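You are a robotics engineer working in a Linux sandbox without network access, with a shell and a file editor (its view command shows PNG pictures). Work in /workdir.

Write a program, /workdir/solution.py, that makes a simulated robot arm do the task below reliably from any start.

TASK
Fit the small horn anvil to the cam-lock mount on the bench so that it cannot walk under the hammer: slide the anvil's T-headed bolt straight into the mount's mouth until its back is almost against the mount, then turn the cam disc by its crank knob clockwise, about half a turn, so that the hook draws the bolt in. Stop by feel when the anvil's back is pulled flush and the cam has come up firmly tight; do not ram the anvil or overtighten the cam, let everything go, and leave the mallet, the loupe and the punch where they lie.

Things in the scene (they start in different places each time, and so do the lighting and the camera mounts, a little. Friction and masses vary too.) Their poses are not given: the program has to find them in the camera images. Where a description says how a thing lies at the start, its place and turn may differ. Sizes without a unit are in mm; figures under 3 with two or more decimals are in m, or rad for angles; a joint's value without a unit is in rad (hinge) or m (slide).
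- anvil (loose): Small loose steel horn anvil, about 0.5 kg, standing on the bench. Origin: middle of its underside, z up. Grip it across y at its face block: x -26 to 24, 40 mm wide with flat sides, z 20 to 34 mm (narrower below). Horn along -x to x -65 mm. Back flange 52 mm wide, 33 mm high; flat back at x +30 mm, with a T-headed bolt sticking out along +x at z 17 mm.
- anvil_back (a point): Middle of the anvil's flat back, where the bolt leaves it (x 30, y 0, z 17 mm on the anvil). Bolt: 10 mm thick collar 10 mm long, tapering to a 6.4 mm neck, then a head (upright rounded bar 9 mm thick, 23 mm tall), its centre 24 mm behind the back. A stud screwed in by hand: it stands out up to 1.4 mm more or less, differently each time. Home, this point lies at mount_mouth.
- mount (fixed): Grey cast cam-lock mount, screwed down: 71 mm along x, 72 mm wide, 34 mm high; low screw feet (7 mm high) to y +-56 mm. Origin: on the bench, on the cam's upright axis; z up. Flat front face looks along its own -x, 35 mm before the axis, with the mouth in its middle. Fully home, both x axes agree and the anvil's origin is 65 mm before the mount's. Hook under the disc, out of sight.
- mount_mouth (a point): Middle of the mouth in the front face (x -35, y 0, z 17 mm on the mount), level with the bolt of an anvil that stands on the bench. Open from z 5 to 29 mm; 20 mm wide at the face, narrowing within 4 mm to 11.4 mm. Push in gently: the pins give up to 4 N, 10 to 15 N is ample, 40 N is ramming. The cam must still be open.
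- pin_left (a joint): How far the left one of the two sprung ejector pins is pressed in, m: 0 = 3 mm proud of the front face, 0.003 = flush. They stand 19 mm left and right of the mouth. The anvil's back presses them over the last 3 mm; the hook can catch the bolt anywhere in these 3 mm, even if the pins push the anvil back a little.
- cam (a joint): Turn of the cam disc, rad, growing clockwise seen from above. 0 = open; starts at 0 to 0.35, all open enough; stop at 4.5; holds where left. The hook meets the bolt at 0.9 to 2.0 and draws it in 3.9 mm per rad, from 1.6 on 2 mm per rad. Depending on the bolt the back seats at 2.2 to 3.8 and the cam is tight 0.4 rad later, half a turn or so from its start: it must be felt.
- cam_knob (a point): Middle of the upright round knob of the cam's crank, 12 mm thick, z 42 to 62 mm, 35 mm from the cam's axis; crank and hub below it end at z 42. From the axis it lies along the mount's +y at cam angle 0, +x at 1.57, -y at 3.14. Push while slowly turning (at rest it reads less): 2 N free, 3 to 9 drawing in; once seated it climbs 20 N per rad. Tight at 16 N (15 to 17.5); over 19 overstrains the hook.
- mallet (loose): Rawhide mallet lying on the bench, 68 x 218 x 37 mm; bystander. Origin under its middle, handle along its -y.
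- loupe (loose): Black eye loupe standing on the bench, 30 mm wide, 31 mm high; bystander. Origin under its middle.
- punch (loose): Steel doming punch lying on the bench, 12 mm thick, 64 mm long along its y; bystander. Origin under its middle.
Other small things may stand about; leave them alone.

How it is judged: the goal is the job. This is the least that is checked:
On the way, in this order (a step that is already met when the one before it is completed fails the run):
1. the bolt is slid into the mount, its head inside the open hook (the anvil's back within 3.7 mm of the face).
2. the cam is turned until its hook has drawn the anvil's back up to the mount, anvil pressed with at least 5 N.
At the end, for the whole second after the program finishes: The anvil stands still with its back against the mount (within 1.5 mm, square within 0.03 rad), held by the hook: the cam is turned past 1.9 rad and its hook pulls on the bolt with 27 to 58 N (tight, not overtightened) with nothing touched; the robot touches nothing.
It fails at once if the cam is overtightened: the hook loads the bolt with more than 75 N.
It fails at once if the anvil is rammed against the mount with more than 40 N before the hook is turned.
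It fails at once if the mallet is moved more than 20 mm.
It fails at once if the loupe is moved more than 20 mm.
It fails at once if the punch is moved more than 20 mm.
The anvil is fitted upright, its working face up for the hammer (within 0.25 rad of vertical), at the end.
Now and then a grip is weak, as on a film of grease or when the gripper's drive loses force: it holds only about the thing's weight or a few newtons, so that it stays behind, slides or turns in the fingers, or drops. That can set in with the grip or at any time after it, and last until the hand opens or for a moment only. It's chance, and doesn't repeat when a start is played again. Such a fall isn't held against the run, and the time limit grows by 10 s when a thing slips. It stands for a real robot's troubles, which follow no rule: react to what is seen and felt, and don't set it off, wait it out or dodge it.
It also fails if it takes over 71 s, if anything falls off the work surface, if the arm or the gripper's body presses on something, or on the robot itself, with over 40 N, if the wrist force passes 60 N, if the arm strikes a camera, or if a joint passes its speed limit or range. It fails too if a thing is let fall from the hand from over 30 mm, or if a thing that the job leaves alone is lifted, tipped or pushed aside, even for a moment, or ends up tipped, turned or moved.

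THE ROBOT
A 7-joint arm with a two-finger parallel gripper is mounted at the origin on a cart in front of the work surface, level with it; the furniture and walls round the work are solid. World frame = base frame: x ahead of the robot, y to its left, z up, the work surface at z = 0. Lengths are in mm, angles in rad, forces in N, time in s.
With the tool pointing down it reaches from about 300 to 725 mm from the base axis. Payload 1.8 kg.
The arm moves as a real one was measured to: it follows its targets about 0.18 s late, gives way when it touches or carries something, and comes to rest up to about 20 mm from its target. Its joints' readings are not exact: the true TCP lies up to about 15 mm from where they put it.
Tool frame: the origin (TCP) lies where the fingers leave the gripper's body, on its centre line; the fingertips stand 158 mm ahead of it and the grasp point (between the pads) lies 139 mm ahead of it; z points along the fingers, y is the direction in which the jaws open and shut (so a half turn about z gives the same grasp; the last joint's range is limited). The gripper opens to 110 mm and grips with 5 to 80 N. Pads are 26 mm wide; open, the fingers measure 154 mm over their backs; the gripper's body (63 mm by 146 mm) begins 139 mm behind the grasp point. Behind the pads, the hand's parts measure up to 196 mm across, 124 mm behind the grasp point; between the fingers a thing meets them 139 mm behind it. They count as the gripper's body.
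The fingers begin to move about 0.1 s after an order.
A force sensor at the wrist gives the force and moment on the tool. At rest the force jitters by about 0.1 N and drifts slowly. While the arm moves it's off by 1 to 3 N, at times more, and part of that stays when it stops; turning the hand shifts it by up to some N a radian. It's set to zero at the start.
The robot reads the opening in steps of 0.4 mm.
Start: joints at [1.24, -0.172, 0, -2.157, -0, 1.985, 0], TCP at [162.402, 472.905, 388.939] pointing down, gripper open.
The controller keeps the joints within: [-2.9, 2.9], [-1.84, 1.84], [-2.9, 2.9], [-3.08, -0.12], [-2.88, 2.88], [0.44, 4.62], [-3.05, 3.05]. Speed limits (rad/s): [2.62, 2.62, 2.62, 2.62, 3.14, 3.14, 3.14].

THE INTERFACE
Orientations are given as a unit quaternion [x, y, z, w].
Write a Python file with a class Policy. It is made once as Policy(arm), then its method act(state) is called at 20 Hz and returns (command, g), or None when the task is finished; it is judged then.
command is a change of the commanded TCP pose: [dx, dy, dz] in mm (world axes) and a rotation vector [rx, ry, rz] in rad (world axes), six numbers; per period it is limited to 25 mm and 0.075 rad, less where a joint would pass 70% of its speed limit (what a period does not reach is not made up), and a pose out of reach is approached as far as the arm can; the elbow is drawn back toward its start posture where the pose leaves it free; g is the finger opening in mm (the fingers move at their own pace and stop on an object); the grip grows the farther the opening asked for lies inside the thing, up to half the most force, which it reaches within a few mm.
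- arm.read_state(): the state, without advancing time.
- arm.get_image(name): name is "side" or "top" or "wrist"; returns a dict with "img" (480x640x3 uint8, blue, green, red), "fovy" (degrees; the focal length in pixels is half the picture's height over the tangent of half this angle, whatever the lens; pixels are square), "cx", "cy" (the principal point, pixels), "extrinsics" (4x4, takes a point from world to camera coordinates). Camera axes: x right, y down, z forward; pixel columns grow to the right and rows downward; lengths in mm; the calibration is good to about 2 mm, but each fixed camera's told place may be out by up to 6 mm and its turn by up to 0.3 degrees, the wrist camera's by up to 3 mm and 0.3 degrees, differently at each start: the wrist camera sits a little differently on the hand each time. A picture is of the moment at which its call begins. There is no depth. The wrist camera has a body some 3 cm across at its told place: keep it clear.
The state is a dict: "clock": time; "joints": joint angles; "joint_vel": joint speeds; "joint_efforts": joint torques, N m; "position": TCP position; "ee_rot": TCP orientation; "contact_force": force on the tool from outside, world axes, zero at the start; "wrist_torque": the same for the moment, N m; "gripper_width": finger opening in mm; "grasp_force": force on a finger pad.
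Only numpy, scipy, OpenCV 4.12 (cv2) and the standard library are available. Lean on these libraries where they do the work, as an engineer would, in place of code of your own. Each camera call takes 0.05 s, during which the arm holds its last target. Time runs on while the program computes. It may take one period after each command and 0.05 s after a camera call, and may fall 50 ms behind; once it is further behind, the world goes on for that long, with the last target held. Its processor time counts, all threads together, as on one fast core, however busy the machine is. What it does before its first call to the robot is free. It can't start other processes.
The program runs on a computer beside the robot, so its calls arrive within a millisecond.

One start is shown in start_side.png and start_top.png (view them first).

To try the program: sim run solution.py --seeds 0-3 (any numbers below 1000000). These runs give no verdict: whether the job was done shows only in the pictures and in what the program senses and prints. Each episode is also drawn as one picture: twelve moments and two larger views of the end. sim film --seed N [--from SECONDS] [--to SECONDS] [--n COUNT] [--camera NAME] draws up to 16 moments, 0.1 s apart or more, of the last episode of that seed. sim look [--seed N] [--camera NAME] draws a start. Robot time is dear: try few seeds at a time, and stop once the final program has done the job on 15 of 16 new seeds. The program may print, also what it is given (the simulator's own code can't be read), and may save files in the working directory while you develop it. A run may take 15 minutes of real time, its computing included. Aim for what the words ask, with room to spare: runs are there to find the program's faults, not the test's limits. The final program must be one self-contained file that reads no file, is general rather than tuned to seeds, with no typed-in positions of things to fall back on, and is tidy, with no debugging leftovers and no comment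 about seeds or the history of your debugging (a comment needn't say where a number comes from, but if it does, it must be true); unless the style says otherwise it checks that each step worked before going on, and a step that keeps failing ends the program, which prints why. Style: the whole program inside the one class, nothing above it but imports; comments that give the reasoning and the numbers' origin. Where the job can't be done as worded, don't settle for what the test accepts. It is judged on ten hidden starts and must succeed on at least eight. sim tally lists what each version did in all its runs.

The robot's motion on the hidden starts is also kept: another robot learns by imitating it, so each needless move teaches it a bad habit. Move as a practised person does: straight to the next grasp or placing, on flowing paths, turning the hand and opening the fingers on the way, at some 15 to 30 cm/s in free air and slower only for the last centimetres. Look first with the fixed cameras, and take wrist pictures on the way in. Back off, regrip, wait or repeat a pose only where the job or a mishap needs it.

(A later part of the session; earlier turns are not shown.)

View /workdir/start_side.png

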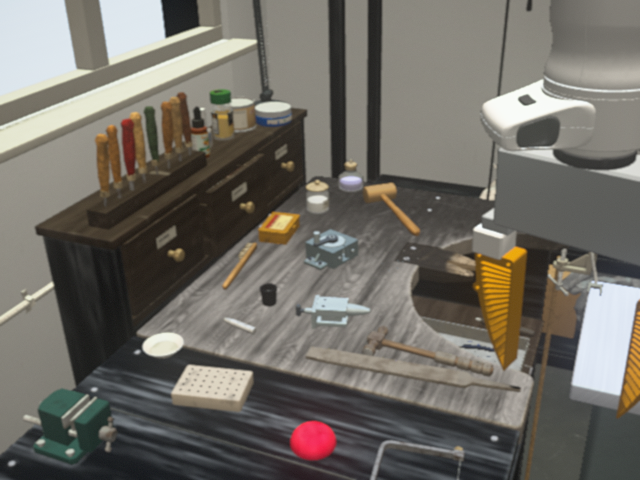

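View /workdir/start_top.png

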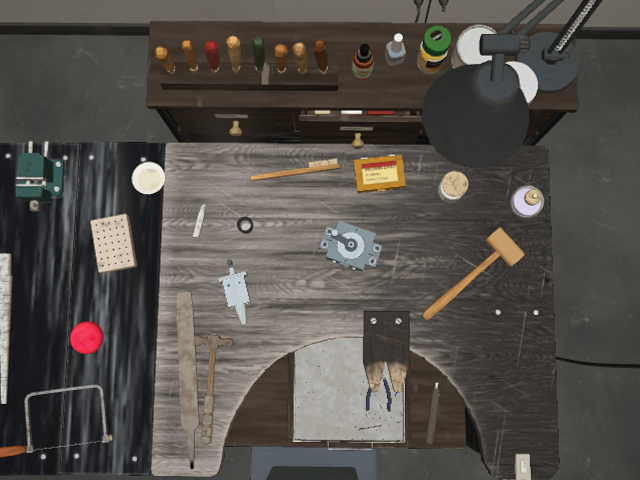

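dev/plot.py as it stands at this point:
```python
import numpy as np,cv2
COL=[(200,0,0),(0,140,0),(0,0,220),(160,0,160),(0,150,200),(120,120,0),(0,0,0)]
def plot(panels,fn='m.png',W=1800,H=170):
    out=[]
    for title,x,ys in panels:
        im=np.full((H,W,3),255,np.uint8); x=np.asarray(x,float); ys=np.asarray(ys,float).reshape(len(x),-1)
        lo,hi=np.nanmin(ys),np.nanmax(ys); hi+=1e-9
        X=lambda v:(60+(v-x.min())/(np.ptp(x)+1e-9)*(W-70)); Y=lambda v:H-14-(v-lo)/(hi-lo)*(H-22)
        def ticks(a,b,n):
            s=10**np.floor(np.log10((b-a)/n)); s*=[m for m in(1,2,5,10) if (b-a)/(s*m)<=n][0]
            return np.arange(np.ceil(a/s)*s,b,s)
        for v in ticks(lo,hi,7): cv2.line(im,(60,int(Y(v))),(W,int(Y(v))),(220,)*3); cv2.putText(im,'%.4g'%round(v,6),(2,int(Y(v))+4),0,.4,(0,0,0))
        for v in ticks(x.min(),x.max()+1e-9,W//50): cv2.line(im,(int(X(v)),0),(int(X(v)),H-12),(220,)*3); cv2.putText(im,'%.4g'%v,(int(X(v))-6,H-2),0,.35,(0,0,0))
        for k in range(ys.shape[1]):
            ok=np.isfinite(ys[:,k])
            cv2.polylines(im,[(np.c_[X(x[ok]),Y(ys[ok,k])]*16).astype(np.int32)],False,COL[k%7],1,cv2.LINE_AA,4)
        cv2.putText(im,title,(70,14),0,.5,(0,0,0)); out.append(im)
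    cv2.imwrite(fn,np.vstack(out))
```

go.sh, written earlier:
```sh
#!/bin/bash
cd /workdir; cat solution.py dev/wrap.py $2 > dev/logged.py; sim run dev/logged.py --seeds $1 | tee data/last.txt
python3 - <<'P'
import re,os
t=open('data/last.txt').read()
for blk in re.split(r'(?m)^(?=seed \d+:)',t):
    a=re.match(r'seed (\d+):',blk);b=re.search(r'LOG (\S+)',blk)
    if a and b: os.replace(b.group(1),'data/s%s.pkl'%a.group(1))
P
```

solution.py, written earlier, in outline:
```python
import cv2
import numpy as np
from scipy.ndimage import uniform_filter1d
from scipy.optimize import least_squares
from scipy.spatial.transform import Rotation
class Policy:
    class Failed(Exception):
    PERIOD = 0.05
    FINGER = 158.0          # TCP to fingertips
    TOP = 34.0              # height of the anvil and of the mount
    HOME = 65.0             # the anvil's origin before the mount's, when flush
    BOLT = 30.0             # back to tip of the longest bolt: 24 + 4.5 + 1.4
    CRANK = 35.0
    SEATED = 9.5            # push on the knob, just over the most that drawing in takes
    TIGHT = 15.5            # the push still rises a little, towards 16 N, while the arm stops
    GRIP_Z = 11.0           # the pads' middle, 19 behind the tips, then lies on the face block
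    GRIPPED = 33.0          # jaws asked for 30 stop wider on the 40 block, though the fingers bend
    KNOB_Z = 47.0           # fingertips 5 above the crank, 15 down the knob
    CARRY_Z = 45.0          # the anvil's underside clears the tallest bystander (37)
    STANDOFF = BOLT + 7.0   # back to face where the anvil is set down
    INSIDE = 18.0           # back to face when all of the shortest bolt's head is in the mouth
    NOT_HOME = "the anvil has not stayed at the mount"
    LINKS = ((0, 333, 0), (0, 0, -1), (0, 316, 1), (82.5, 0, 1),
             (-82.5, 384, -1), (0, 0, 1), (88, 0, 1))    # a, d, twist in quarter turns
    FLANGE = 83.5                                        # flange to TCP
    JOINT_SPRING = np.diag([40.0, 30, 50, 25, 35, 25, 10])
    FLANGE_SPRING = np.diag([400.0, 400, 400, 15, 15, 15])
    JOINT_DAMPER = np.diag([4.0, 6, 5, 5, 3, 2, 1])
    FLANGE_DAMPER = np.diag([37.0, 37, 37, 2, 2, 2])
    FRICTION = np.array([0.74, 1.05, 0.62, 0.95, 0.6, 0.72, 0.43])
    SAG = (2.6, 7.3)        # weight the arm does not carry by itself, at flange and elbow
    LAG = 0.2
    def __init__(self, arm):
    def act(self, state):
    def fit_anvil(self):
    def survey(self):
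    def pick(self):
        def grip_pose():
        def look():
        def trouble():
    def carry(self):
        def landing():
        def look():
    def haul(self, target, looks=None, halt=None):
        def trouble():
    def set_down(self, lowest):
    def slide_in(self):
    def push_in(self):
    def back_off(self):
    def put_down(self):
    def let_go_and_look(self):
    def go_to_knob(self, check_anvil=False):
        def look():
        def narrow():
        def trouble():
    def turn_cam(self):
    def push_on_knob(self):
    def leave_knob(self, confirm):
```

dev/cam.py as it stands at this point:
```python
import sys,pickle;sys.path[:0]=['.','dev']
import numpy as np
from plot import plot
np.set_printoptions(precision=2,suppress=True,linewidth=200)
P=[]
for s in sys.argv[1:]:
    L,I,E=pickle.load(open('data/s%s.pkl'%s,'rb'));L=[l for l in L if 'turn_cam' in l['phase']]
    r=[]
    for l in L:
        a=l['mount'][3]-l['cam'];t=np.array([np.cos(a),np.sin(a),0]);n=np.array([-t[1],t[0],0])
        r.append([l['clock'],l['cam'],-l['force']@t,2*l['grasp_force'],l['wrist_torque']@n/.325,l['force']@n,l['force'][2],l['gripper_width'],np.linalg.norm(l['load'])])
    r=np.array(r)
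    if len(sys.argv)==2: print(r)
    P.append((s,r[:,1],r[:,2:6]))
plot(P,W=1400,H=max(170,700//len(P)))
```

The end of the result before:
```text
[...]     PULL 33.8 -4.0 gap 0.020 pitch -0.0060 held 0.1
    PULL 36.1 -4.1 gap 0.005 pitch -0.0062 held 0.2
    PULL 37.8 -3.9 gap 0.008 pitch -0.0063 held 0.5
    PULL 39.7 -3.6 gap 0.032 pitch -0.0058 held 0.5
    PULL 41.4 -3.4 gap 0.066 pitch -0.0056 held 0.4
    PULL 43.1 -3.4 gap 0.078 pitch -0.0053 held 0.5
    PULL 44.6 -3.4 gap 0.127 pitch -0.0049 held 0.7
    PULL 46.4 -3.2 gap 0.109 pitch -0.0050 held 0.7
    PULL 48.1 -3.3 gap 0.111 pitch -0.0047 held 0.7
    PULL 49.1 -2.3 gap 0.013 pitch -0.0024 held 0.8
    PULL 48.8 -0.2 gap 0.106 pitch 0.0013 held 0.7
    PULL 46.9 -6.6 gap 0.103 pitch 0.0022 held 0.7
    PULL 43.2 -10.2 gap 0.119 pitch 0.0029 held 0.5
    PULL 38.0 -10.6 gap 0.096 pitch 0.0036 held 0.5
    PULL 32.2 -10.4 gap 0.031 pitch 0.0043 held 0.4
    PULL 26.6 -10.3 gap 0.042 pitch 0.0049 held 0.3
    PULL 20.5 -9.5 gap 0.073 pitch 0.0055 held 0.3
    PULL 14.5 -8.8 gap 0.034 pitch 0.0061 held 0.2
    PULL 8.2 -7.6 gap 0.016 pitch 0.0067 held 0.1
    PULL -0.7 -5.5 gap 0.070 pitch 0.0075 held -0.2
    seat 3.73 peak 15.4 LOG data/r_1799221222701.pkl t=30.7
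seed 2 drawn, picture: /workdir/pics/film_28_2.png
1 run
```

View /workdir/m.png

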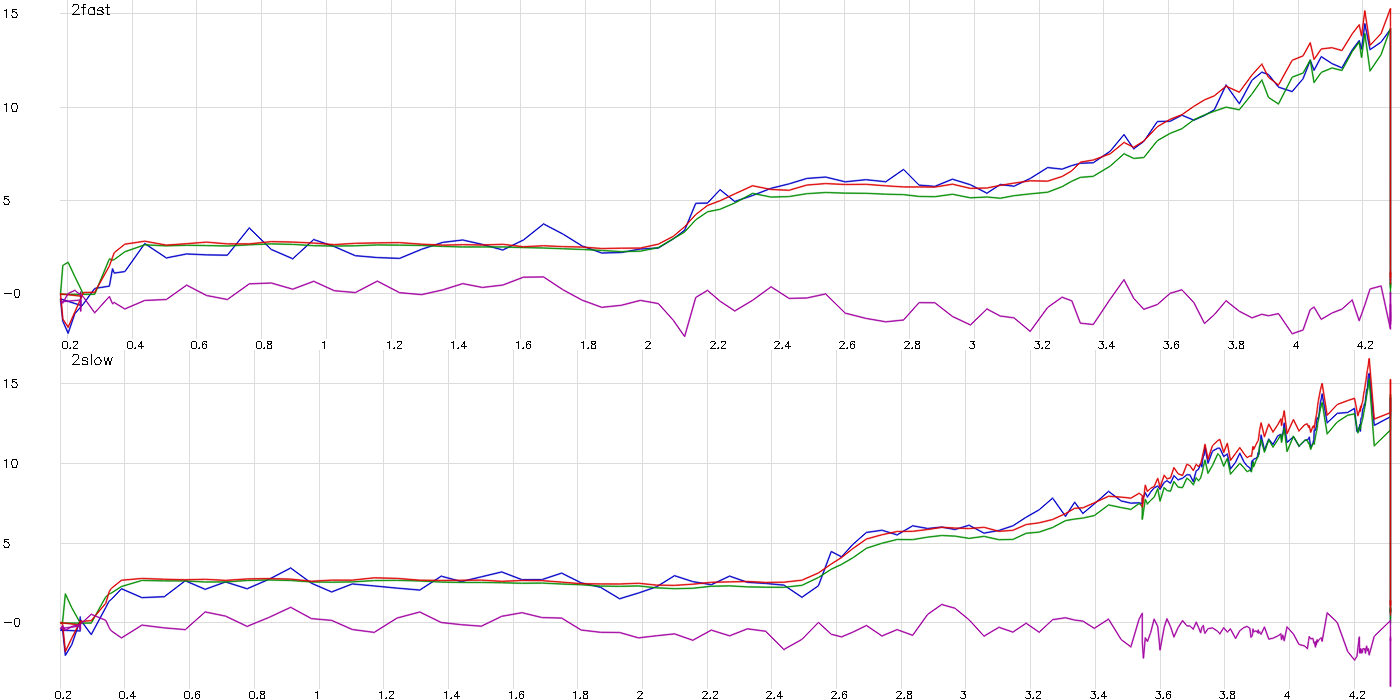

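```bash
cd /workdir && cat > dev/knee.py <<'P'
import sys,pickle;sys.path[:0]=['.','dev']
import numpy as np
from solution import Policy
from plot import plot
np.set_printoptions(precision=2,suppress=True,linewidth=200)
class A:
    def read_state(s): return s.st
    def get_image(s,n): return s.im
a=A();p=Policy(a);p.sense=lambda s:None;P=[]
for s in sys.argv[1:]:
    L,I,E=pickle.load(open('data/s%s.pkl'%s,'rb'));T=[l for l in L if l['phase'].endswith('turn_cam')]
    t0=T[0]['clock'];e=[e for e in E if e[2]=='anvil' and e[0]<t0 and e[5]>.5][-1];m=[x for x in E if x[1]==e[1] and x[2]=='mount'][-1]
    _,a.st,a.im=I[e[1]];v=p.look();p.mount=p.fit_edges('mount',v,m[4])[0];gap=p.gap_seen(v,p.fit_edges('anvil',v,e[4])[0])
    fin=[e for e in E if e[2]=='anvil' and e[0]>T[-1]['clock'] and e[5]>.5]
    c=np.array([l['cam'] for l in T]);g=np.array([max(2*l['grasp_force'],0) for l in T]);k=g>1;c=np.maximum.accumulate(c[k]);g=g[k]
    gr=np.arange(.5,c[-1],.01);G=np.interp(gr,c,g);Gs=np.convolve(np.pad(G,7,'edge'),np.ones(15)/15,'valid')
    free=np.median(G[gr<.9]);bite=gr[np.argmax(G>free+1.2)]
    draw=lambda x:3.9*min(x,1.6)+2*max(x-1.6,0)
    d=draw(bite-.07)+gap;th0=d/3.9 if d<6.24 else 1.6+(d-6.24)/2
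    at=lambda x:np.interp(x,gr,Gs,right=np.nan);last=lambda f:gr[np.where(Gs<f)[0][-1]]-th0
    pl=at(th0+.1)
    print('%-6s gap %.2f free %.1f bite %.2f th0 %.2f end %.2f | push at +.1 .5 .7 .9 1.1'%(s,gap,free,bite,th0,c[-1]-th0),np.array([at(th0+x) for x in(.1,.5,.7,.9,1.1)]),'| cross pl+1.5, pl+3, 9.5, 11',np.array([last(f) for f in(pl+1.5,pl+3,9.5,11)]))
    P.append(np.interp(np.arange(-1.2,1.5,.01),gr-th0,Gs,right=0))
plot([('push vs angle past seat',np.arange(-1.2,1.5,.01),np.array(P).T[:,i:i+4]) for i in range(0,len(P),4)],W=1400,H=260)
P
python3 dev/knee.py 1 5 6 16 31 27a 35 22 33 3 4 2fast 2slow
cat > dev/inj_at.py <<'P'
P2=Policy
class Policy(P2):
    def push_on_knob(s):
        f=P2.push_on_knob(s)
        if s.cam>STOP: s.seated_at=min(s.seated_at,s.cam-.2);return 30
        return f
P
cat dev/inj_pull.py dev/inj_at.py > dev/inj_tmp.py; echo STOP=3.87 >> dev/inj_tmp.py; dev/go.sh 2 dev/inj_tmp.py
```

```text
1      gap 0.09 free 2.6 bite 2.40 th0 2.38 end 1.03 | push at +.1 .5 .7 .9 1.1 [ 4.75  9.59 11.91 14.47   nan] | cross pl+1.5, pl+3, 9.5, 11 [0.19 0.28 0.48 0.62]
5      gap 0.70 free 2.5 bite 2.14 th0 2.42 end 1.30 | push at +.1 .5 .7 .9 1.1 [ 5.73  6.48  8.88 11.4  12.78] | cross pl+1.5, pl+3, 9.5, 11 [0.57 0.68 0.74 0.85]
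6      gap 0.82 free 2.5 bite 2.42 th0 2.76 end 1.22 | push at +.1 .5 .7 .9 1.1 [ 7.6   8.15  9.49 11.07 12.59] | cross pl+1.5, pl+3, 9.5, 11 [0.61 0.85 0.72 0.89]
16     gap 0.95 free 2.6 bite 2.42 th0 2.83 end 1.37 | push at +.1 .5 .7 .9 1.1 [ 5.95  7.27  8.81 10.78 12.45] | cross pl+1.5, pl+3, 9.5, 11 [0.52 0.71 0.77 0.91]
31     gap 0.68 free 2.4 bite 1.90 th0 2.17 end 1.26 | push at +.1 .5 .7 .9 1.1 [ 6.79  7.4   8.9  10.94 13.  ] | cross pl+1.5, pl+3, 9.5, 11 [0.62 0.79 0.76 0.9 ]
27a    gap 1.73 free 2.4 bite 1.45 th0 2.03 end 0.87 | push at +.1 .5 .7 .9 1.1 [ 7.43 10.4  12.28   nan   nan] | cross pl+1.5, pl+3, 9.5, 11 [0.36 0.5  0.42 0.55]
35     gap 3.00 free 2.8 bite 1.88 th0 3.31 end 1.00 | push at +.1 .5 .7 .9 1.1 [ 6.82 10.17 12.05 12.93   nan] | cross pl+1.5, pl+3, 9.5, 11 [0.3  0.46 0.42 0.59]
22     gap 2.37 free 2.6 bite 1.66 th0 2.76 end 1.26 | push at +.1 .5 .7 .9 1.1 [ 6.04  8.56  9.8  11.64 13.3 ] | cross pl+1.5, pl+3, 9.5, 11 [0.36 0.58 0.65 0.84]
33     gap 1.66 free 2.3 bite 1.84 th0 2.60 end 1.20 | push at +.1 .5 .7 .9 1.1 [ 6.17  8.91  9.97 11.96 14.35] | cross pl+1.5, pl+3, 9.5, 11 [0.32 0.55 0.64 0.81]
3      gap 1.48 free 2.5 bite 1.72 th0 2.39 end 1.09 | push at +.1 .5 .7 .9 1.1 [ 7.71  9.21 10.99 12.75   nan] | cross pl+1.5, pl+3, 9.5, 11 [0.49 0.67 0.53 0.7 ]
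4      gap 1.33 free 2.5 bite 1.95 th0 2.55 end 1.40 | push at +.1 .5 .7 .9 1.1 [ 5.74  6.58  8.26 10.35 11.86] | cross pl+1.5, pl+3, 9.5, 11 [0.58 0.73 0.79 0.99]
2fast  gap 1.86 free 2.6 bite 2.13 th0 2.99 end 1.29 | push at +.1 .5 .7 .9 1.1 [ 5.24  7.44  9.41 10.66 12.1 ] | cross pl+1.5, pl+3, 9.5, 11 [0.4  0.58 0.71 0.94]
2slow  gap 0.85 free 2.7 bite 2.63 th0 2.98 end 1.33 | push at +.1 .5 .7 .9 1.1 [ 5.33  7.29  8.95 10.31 12.05] | cross pl+1.5, pl+3, 9.5, 11 [0.4  0.64 0.75 0.96]
seed 2: ran (26.77 s, 0.32 s of it while the program computed)
  peaks (forces smoothed over 0.04 s; joint_speed as a share of its limit): {'wrist_N': 49.92, 'joint_speed': 0.45}
  printed:
    7.22 gap 1.41  yaw 0.001 cam 0.16
    7.72 gap 0.98  yaw -0.002 cam 0.24
    14.27 gap -0.07  yaw -0.002 cam 3.86
    None
    PULL -1.1 -2.7 gap 0.038 pitch -0.0015 held 0.0
    PULL 6.6 -2.6 gap -0.012 pitch -0.0028 held 0.2
    PULL 15.6 -3.6 gap 0.002 pitch -0.0041 held 0.2
    PULL 19.7 -3.8 gap 0.098 pitch -0.0045 held 0.2
    PULL 21.3 -3.9 gap 0.081 pitch -0.0047 held 0.3
    PULL 23.6 -4.1 gap 0.094 pitch -0.0050 held 0.3
    PULL 25.6 -4.1 gap 0.076 pitch -0.0052 held 0.3
    PULL 27.7 -4.1 gap 0.079 pitch -0.0055 held 0.4
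    PULL 29.7 -4.2 gap 0.061 pitch -0.0057 held 0.4
    PULL 32.1 -4.3 gap 0.054 pitch -0.0060 held 0.5
    PULL 34.2 -4.3 gap 0.121 pitch -0.0063 held 0.6
    PULL 35.7 -4.1 gap 0.105 pitch -0.0064 held 0.7
    PULL 37.3 -3.1 gap 0.118 pitch -0.0060 held 0.7
    PULL 39.4 -3.5 gap 0.092 pitch -0.0058 held 0.8
    PULL 41.2 -3.4 gap 0.179 pitch -0.0054 held 1.0
    PULL 42.8 -3.3 gap 0.171 pitch -0.0053 held 1.0
    PULL 44.7 -3.3 gap 0.136 pitch -0.0050 held 1.0
    PULL 46.4 -3.1 gap 0.217 pitch -0.0050 held 1.0
    PULL 48.3 -3.2 gap 0.377 pitch -0.0048 held 1.1
    PULL 49.3 -2.6 gap 0.181 pitch -0.0023 held 1.4
    PULL 48.9 -0.6 gap 0.208 pitch 0.0008 held 1.3
    PULL 47.0 -7.1 gap 0.221 pitch 0.0019 held 1.1
    PULL 43.5 -10.5 gap 0.137 pitch 0.0026 held 1.1
    PULL 37.7 -10.4 gap 0.206 pitch 0.0035 held 0.9
    PULL 32.3 -10.6 gap 0.250 pitch 0.0044 held 0.9
    PULL 26.7 -10.2 gap 0.114 pitch 0.0051 held 0.7
    PULL 20.9 -9.7 gap 0.104 pitch 0.0058 held 0.6
    PULL 14.9 -8.6 gap 0.088 pitch 0.0065 held 0.6
    PULL 8.8 -7.1 gap 0.054 pitch 0.0071 held 0.5
    PULL -0.1 -5.1 gap 0.058 pitch 0.0079 held 0.3
    seat 3.68 peak 11.8 LOG data/r_1799221330128.pkl t=25.4
seed 2 drawn, picture: /workdir/pics/film_29_2.png
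1 run
```

```bash
cd /workdir && cp data/s2.pkl data/s2mid.pkl && cat dev/inj_pull.py dev/inj_at.py > dev/inj_tmp.py; echo STOP=3.2 >> dev/inj_tmp.py; dev/go.sh 2 dev/inj_tmp.py; cp data/s2.pkl data/s2low.pkl; python3 dev/knee.py 2mid 2low
```

```text
seed 2: ran (25.42 s, 0.32 s of it while the program computed)
  peaks (forces smoothed over 0.04 s; joint_speed as a share of its limit): {'wrist_N': 49.38, 'joint_speed': 0.42}
  printed:
    7.22 gap 1.41  yaw 0.001 cam 0.16
    7.72 gap 0.98  yaw -0.002 cam 0.24
    13.37 gap 0.02  yaw -0.003 cam 3.28
    None
    PULL -0.8 -2.7 gap 0.065 pitch -0.0004 held -0.4
    PULL 6.9 -3.0 gap 0.097 pitch -0.0021 held -0.3
    PULL 14.3 -3.0 gap 0.148 pitch -0.0035 held -0.0
    PULL 19.1 -3.8 gap 0.178 pitch -0.0042 held -0.1
    PULL 20.7 -4.0 gap 0.285 pitch -0.0045 held -0.0
    PULL 23.0 -4.4 gap 0.378 pitch -0.0048 held 0.0
    PULL 25.2 -4.5 gap 0.408 pitch -0.0051 held 0.2
    PULL 27.3 -4.3 gap 0.470 pitch -0.0055 held 0.4
    PULL 29.4 -4.2 gap 0.515 pitch -0.0058 held 0.5
    PULL 31.6 -4.3 gap 0.626 pitch -0.0061 held 0.6
    PULL 33.9 -4.2 gap 0.706 pitch -0.0064 held 0.6
    PULL 35.8 -4.2 gap 0.729 pitch -0.0067 held 0.7
    PULL 37.5 -3.9 gap 0.831 pitch -0.0065 held 0.7
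    PULL 39.4 -3.6 gap 0.908 pitch -0.0061 held 0.9
    PULL 41.2 -3.4 gap 0.916 pitch -0.0058 held 0.9
    PULL 42.9 -3.5 gap 0.993 pitch -0.0056 held 1.0
    PULL 44.6 -3.4 gap 1.059 pitch -0.0054 held 1.0
    PULL 46.2 -3.3 gap 1.043 pitch -0.0052 held 1.3
    PULL 48.1 -3.2 gap 1.206 pitch -0.0050 held 1.3
    PULL 49.3 -3.1 gap 1.210 pitch -0.0030 held 1.3
    PULL 48.5 -0.2 gap 1.200 pitch 0.0011 held 1.3
    PULL 46.9 -7.0 gap 1.222 pitch 0.0022 held 1.2
    PULL 43.5 -10.1 gap 1.189 pitch 0.0028 held 1.2
    PULL 37.3 -10.1 gap 0.947 pitch 0.0038 held 1.0
    PULL 32.1 -10.0 gap 0.774 pitch 0.0046 held 0.8
    PULL 26.6 -9.9 gap 0.663 pitch 0.0054 held 0.6
    PULL 20.9 -9.4 gap 0.400 pitch 0.0062 held 0.4
    PULL 15.2 -8.3 gap 0.237 pitch 0.0071 held 0.3
    PULL 8.7 -6.7 gap 0.091 pitch 0.0079 held 0.0
    PULL 0.2 -5.2 gap 0.109 pitch 0.0089 held -0.1
    seat 3.01 peak 6.2 LOG data/r_1799221397538.pkl t=24.0
seed 2 drawn, picture: /workdir/pics/film_30_2.png
1 run
2mid   gap 0.97 free 2.6 bite 2.52 th0 2.94 end 0.95 | push at +.1 .5 .7 .9 1.1 [ 5.59  7.04  8.79 10.62   nan] | cross pl+1.5, pl+3, 9.5, 11 [0.5  0.67 0.78 0.93]
2low   gap 0.97 free 2.6 bite 2.52 th0 2.94 end 0.28 | push at +.1 .5 .7 .9 1.1 [5.59  nan  nan  nan  nan] | cross pl+1.5, pl+3, 9.5, 11 [0.27 0.27 0.27 0.27]
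```

```bash
cd /workdir && cat dev/inj_pull.py dev/inj_at.py > dev/inj_tmp.py; echo STOP=3.6 >> dev/inj_tmp.py; dev/go.sh 2 dev/inj_tmp.py; cp data/s2.pkl data/s2six.pkl; python3 - <<'P'
import pickle,numpy as np
np.set_printoptions(precision=2,suppress=True,linewidth=200)
for s in('2low','2six','2mid','2fast'):
    L,I,E=pickle.load(open('/workdir/data/s%s.pkl'%s,'rb'));T=[l for l in L if 'turn_cam' in l['phase']][-13:]
    c=[]
    for l in T:
        d=l['tip'][:2]-l['mount'][:2];a=l['mount'][3];c.append(np.arctan2(d@[np.cos(a),np.sin(a)],d@[-np.sin(a),np.cos(a)])%(2*np.pi))
    print(s,np.array(c),'\n   ',np.array([2*l['grasp_force'] for l in T]))
P
```

```text
seed 2: ran (26.26 s, 0.31 s of it while the program computed)
  peaks (forces smoothed over 0.04 s; joint_speed as a share of its limit): {'wrist_N': 49.78, 'joint_speed': 0.44}
  printed:
    7.21 gap 1.92  yaw 0.002 cam 0.16
    7.71 gap 1.84  yaw 0.002 cam 0.24
    13.91 gap -0.04  yaw -0.004 cam 3.62
    None
    PULL -1.3 -2.8 gap 0.029 pitch -0.0013 held -0.4
    PULL 6.3 -2.6 gap 0.110 pitch -0.0027 held -0.2
    PULL 15.2 -3.6 gap 0.037 pitch -0.0040 held -0.0
    PULL 19.4 -3.9 gap 0.017 pitch -0.0045 held 0.1
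    PULL 21.2 -3.9 gap 0.018 pitch -0.0048 held 0.1
    PULL 23.3 -4.0 gap 0.078 pitch -0.0050 held 0.2
    PULL 25.4 -4.2 gap 0.081 pitch -0.0053 held 0.2
    PULL 27.6 -4.3 gap 0.155 pitch -0.0055 held 0.2
    PULL 29.7 -4.4 gap 0.158 pitch -0.0058 held 0.2
    PULL 31.7 -4.2 gap 0.165 pitch -0.0061 held 0.6
    PULL 33.8 -4.3 gap 0.153 pitch -0.0064 held 0.4
    PULL 35.7 -4.2 gap 0.168 pitch -0.0066 held 0.5
    PULL 37.4 -3.9 gap 0.433 pitch -0.0063 held 0.4
    PULL 39.2 -3.5 gap 0.300 pitch -0.0060 held 0.7
    PULL 41.0 -3.4 gap 0.267 pitch -0.0057 held 0.9
    PULL 42.7 -3.4 gap 0.315 pitch -0.0054 held 0.9
    PULL 44.5 -3.2 gap 0.480 pitch -0.0052 held 0.9
    PULL 46.1 -3.1 gap 0.520 pitch -0.0050 held 1.1
    PULL 47.9 -3.3 gap 0.544 pitch -0.0049 held 1.2
    PULL 49.0 -2.4 gap 0.542 pitch -0.0028 held 1.2
    PULL 48.4 0.2 gap 0.609 pitch 0.0008 held 1.1
    PULL 47.1 -7.1 gap 0.624 pitch 0.0020 held 1.1
    PULL 43.5 -10.7 gap 0.620 pitch 0.0027 held 1.0
    PULL 37.8 -10.5 gap 0.325 pitch 0.0037 held 0.9
    PULL 32.3 -10.6 gap 0.340 pitch 0.0045 held 0.7
    PULL 26.3 -10.0 gap 0.090 pitch 0.0054 held 0.5
    PULL 20.8 -9.4 gap 0.105 pitch 0.0062 held 0.5
    PULL 14.6 -8.3 gap 0.133 pitch 0.0069 held 0.4
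    PULL 8.7 -7.0 gap 0.113 pitch 0.0075 held 0.3
    PULL -0.1 -4.8 gap 0.045 pitch 0.0084 held 0.1
    seat 3.40 peak 8.9 LOG data/r_1799221525611.pkl t=24.9
seed 2 drawn, picture: /workdir/pics/film_31_2.png
1 run
2low [3.05 3.1  3.15 3.21 3.26 3.3  3.31 3.31 3.28 3.26 3.24 3.23 3.23] 
    [5.66 5.47 5.47 5.51 5.92 6.17 5.36 4.19 0.82 0.   0.   0.   0.  ]
2six [3.49 3.52 3.56 3.6  3.64 3.67 3.67 3.65 3.63 3.61 3.61 3.6  3.61] 
    [7.28 7.32 8.23 8.62 8.87 8.84 6.02 1.91 0.44 0.03 0.   0.   0.  ]
2mid [3.77 3.81 3.85 3.88 3.9  3.91 3.91 3.88 3.87 3.86 3.85 3.85 3.86] 
    [ 9.81  9.99 11.15 11.33 11.85 10.28  7.26  2.56  1.26  0.46  0.16  0.3   0.  ]
2fast [4.2  4.22 4.25 4.28 4.3  4.31 4.29 4.28 4.26 4.25 4.25 4.26 4.27] 
    [13.98 11.97 12.84 14.24 13.21 11.1   5.29  2.18  0.74  0.34  0.34  0.65  0.  ]
```

```bash
cd /workdir && cat > dev/inj_tmp.py <<'P'
P2=Policy
class Policy(P2):
    def push_on_knob(s):
        if s.cam>3.9: s.seated_at=min(s.seated_at,s.cam-.2);return 30
        return min(-s.force@s.heading(s.mount[3]-s.cam),15)
def INJECT(s,r):
    return (r[0],5) if r[1]==14 else r
P
dev/go.sh 2 dev/inj_tmp.py; cp data/s2.pkl data/s2grip.pkl; sed -i 's/P.append((s,r\[:,1\],r\[:,2:6\]))/P.append((s,r[:,1],np.clip(r[:,2:6],-5,20)))/' dev/cam.py; python3 dev/cam.py 2mid 2grip
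```

View /workdir/m.png

```text
seed 2: ran (16.47 s, 0.32 s of it while the program computed)
  peaks (forces smoothed over 0.04 s; joint_speed as a share of its limit): {'wrist_N': 13.78, 'joint_speed': 0.39}
  printed:
    7.22 gap 1.41  yaw 0.001 cam 0.16
    7.72 gap 0.98  yaw -0.002 cam 0.24
    15.07 gap -0.11  yaw -0.004 cam 3.88
    seat 3.29 peak 80.2 LOG data/r_1799221615632.pkl t=15.1
seed 2 drawn, picture: /workdir/pics/film_32_2.png
1 run
```

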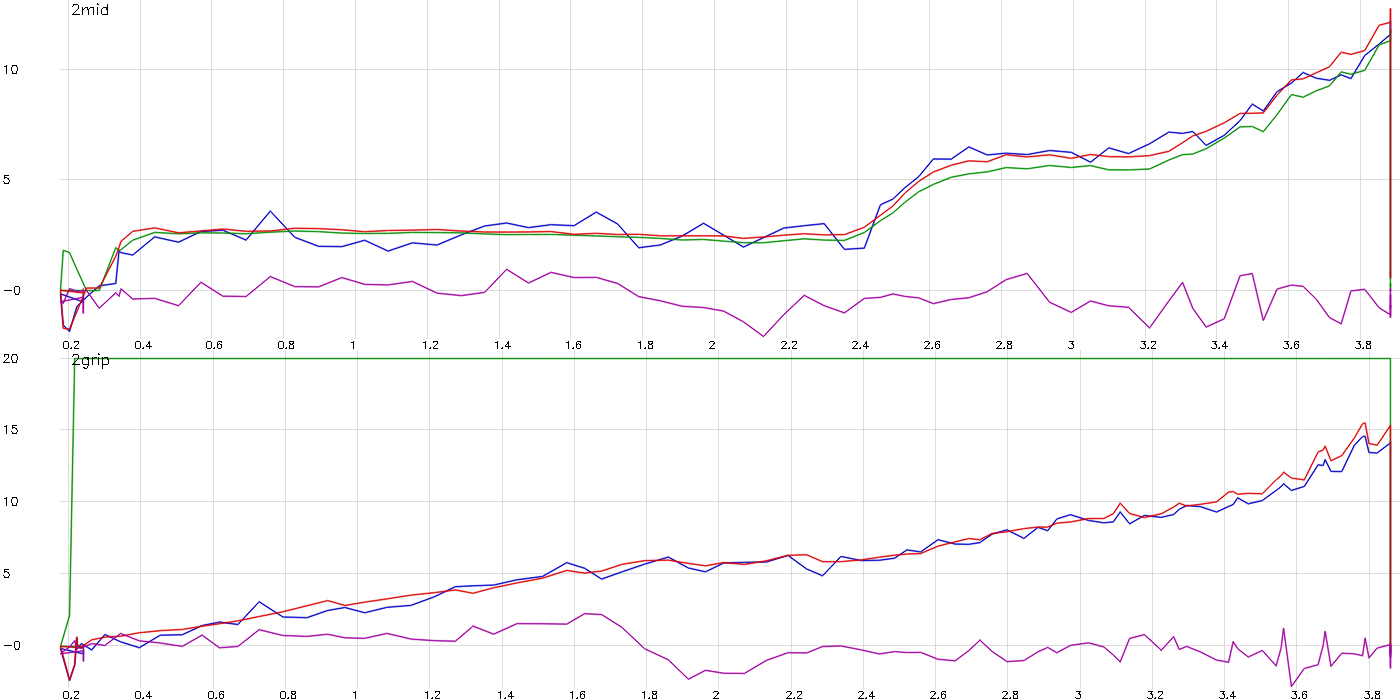

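```bash
cd /workdir && cat > dev/inj_pull.py <<'P'
P1=Policy
class Policy(P1):
    def fit_anvil(s):
        yield from P1.fit_anvil(s)
        s.GRIP_Z=6;s.first_grip=s.tip.copy();print('CAM %.2f'%s.cam)
        up=np.r_[s.anvil[:2],s.anvil[2]+85,s.anvil[3]];s.opening=64
        yield from s.travel([],lambda:up)
        yield from s.pick()
        ax=s.heading(s.mount[3]);s.yielding=np.array([[0,0,1.],ax]);s.load[2]=s.weight;o=[]
        for f in [0,8,16,24,30,36,41,46,50,54,54,44,36,28,20,10,0]:
            s.load[:2]=-f*ax[:2]
            for i in range(5):
                s.load[2]+=.12*np.clip(s.force[2]+s.weight-.5,-3,3);yield
            v=s.look();s.see_mount(v);s.see_held(v);a=s.compose(v['hand'],s.held)
            o.append('%.0f:%.2f'%(s.force@ax,Base.gap_seen(s,v,a)))
            if f>7 and s.force@ax<f*.3: break
        print('PULL',' '.join(o));s.load[:]=0
        yield from s.wait(.3)
        yield from s.open_hand(54)
P
for p in 3:2.85 35:3.65 4:3.0 1:2.8; do sd=${p%:*}; cp data/s$sd.pkl data/s${sd}full.pkl; cat dev/inj_pull.py dev/inj_at.py > dev/inj_tmp.py; echo STOP=${p#*:} >> dev/inj_tmp.py; dev/go.sh $sd dev/inj_tmp.py | grep -v -e drawn -e peaks -e ' run$'; cp data/s$sd.pkl data/s${sd}cal.pkl; done; python3 dev/knee.py 3cal 35cal 4cal 1cal;  python3 dev/cam.py 3full 3cal 35full 35cal 1full 1cal
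```

View /workdir/m.png

```text
seed 3: ran (22.5 s, 0.3 s of it while the program computed)
  printed:
    6.95 gap 1.21  yaw -0.000 cam 0.16
    7.45 gap 0.89  yaw 0.001 cam 0.20
    13.05 gap -0.07  yaw 0.001 cam 2.78
    CAM 2.78
    PULL 0:-0.03 5:-0.01 13:0.02 21:0.14 27:0.41 33:0.42 38:0.56 42:0.75 46:0.80 49:0.86 49:0.90 42:0.86 35:0.74 29:0.58 22:0.33 12:0.03 1:-0.03
    seat 2.66 peak 9.2 LOG data/r_1799221710223.pkl t=21.1
seed 35: ran (25.35 s, 0.35 s of it while the program computed)
  printed:
    8.60 gap 1.43  yaw 0.003 cam 0.20
    9.10 gap 3.10  yaw 0.012 cam 0.30
    15.30 gap -0.06  yaw -0.000 cam 3.70
    CAM 3.70
    PULL -0:0.16 6:0.19 14:0.27 22:0.33 29:0.27 34:0.41 39:0.63 43:0.69 47:0.84 51:0.97 51:1.01 43:0.85 36:0.56 28:0.48 21:0.46 11:0.24 0:0.24
    seat 3.48 peak 9.6 LOG data/r_1799221751773.pkl t=23.9
seed 4: ran (19.33 s, 0.28 s of it while the program computed)
  printed:
    7.68 gap 2.37  yaw 0.000 cam 0.30
    8.18 gap 2.33  yaw -0.002 cam 0.30
    13.68 gap -0.05  yaw -0.004 cam 2.98
    CAM 2.98
    PULL -0:-0.05 5:-0.03 5:-0.04 6:24.05
    seat 2.83 peak 7.2 LOG data/r_1799221852058.pkl t=17.9
seed 1: ran (22.5 s, 0.3 s of it while the program computed)
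  printed:
    7.30 gap 0.93  yaw -0.002 cam 0.26
    7.80 gap 0.75  yaw -0.004 cam 0.30
    13.10 gap -0.02  yaw -0.002 cam 2.78
    CAM 2.78
    PULL -1:-0.03 5:-0.01 13:-0.01 21:0.04 27:0.12 33:0.22 38:0.45 43:0.60 46:0.73 50:0.92 50:0.93 42:0.79 35:0.48 28:0.27 20:0.10 12:0.11 3:0.01
    seat 2.61 peak 8.9 LOG data/r_1799221892921.pkl t=21.1
3cal   gap 0.90 free 2.5 bite 2.01 th0 2.39 end 0.47 | push at +.1 .5 .7 .9 1.1 [8.31  nan  nan  nan  nan] | cross pl+1.5, pl+3, 9.5, 11 [0.46 0.46 0.46 0.46]
35cal  gap 3.11 free 2.8 bite 1.86 th0 3.34 end 0.33 | push at +.1 .5 .7 .9 1.1 [ 7. nan nan nan nan] | cross pl+1.5, pl+3, 9.5, 11 [0.3  0.33 0.33 0.33]
4cal   gap 2.33 free 2.5 bite 1.56 th0 2.55 end 0.47 | push at +.1 .5 .7 .9 1.1 [5.49  nan  nan  nan  nan] | cross pl+1.5, pl+3, 9.5, 11 [0.47 0.47 0.47 0.47]
1cal   gap 0.79 free 2.7 bite 1.97 th0 2.30 end 0.51 | push at +.1 .5 .7 .9 1.1 [6.66 7.75  nan  nan  nan] | cross pl+1.5, pl+3, 9.5, 11 [0.5 0.5 0.5 0.5]
```

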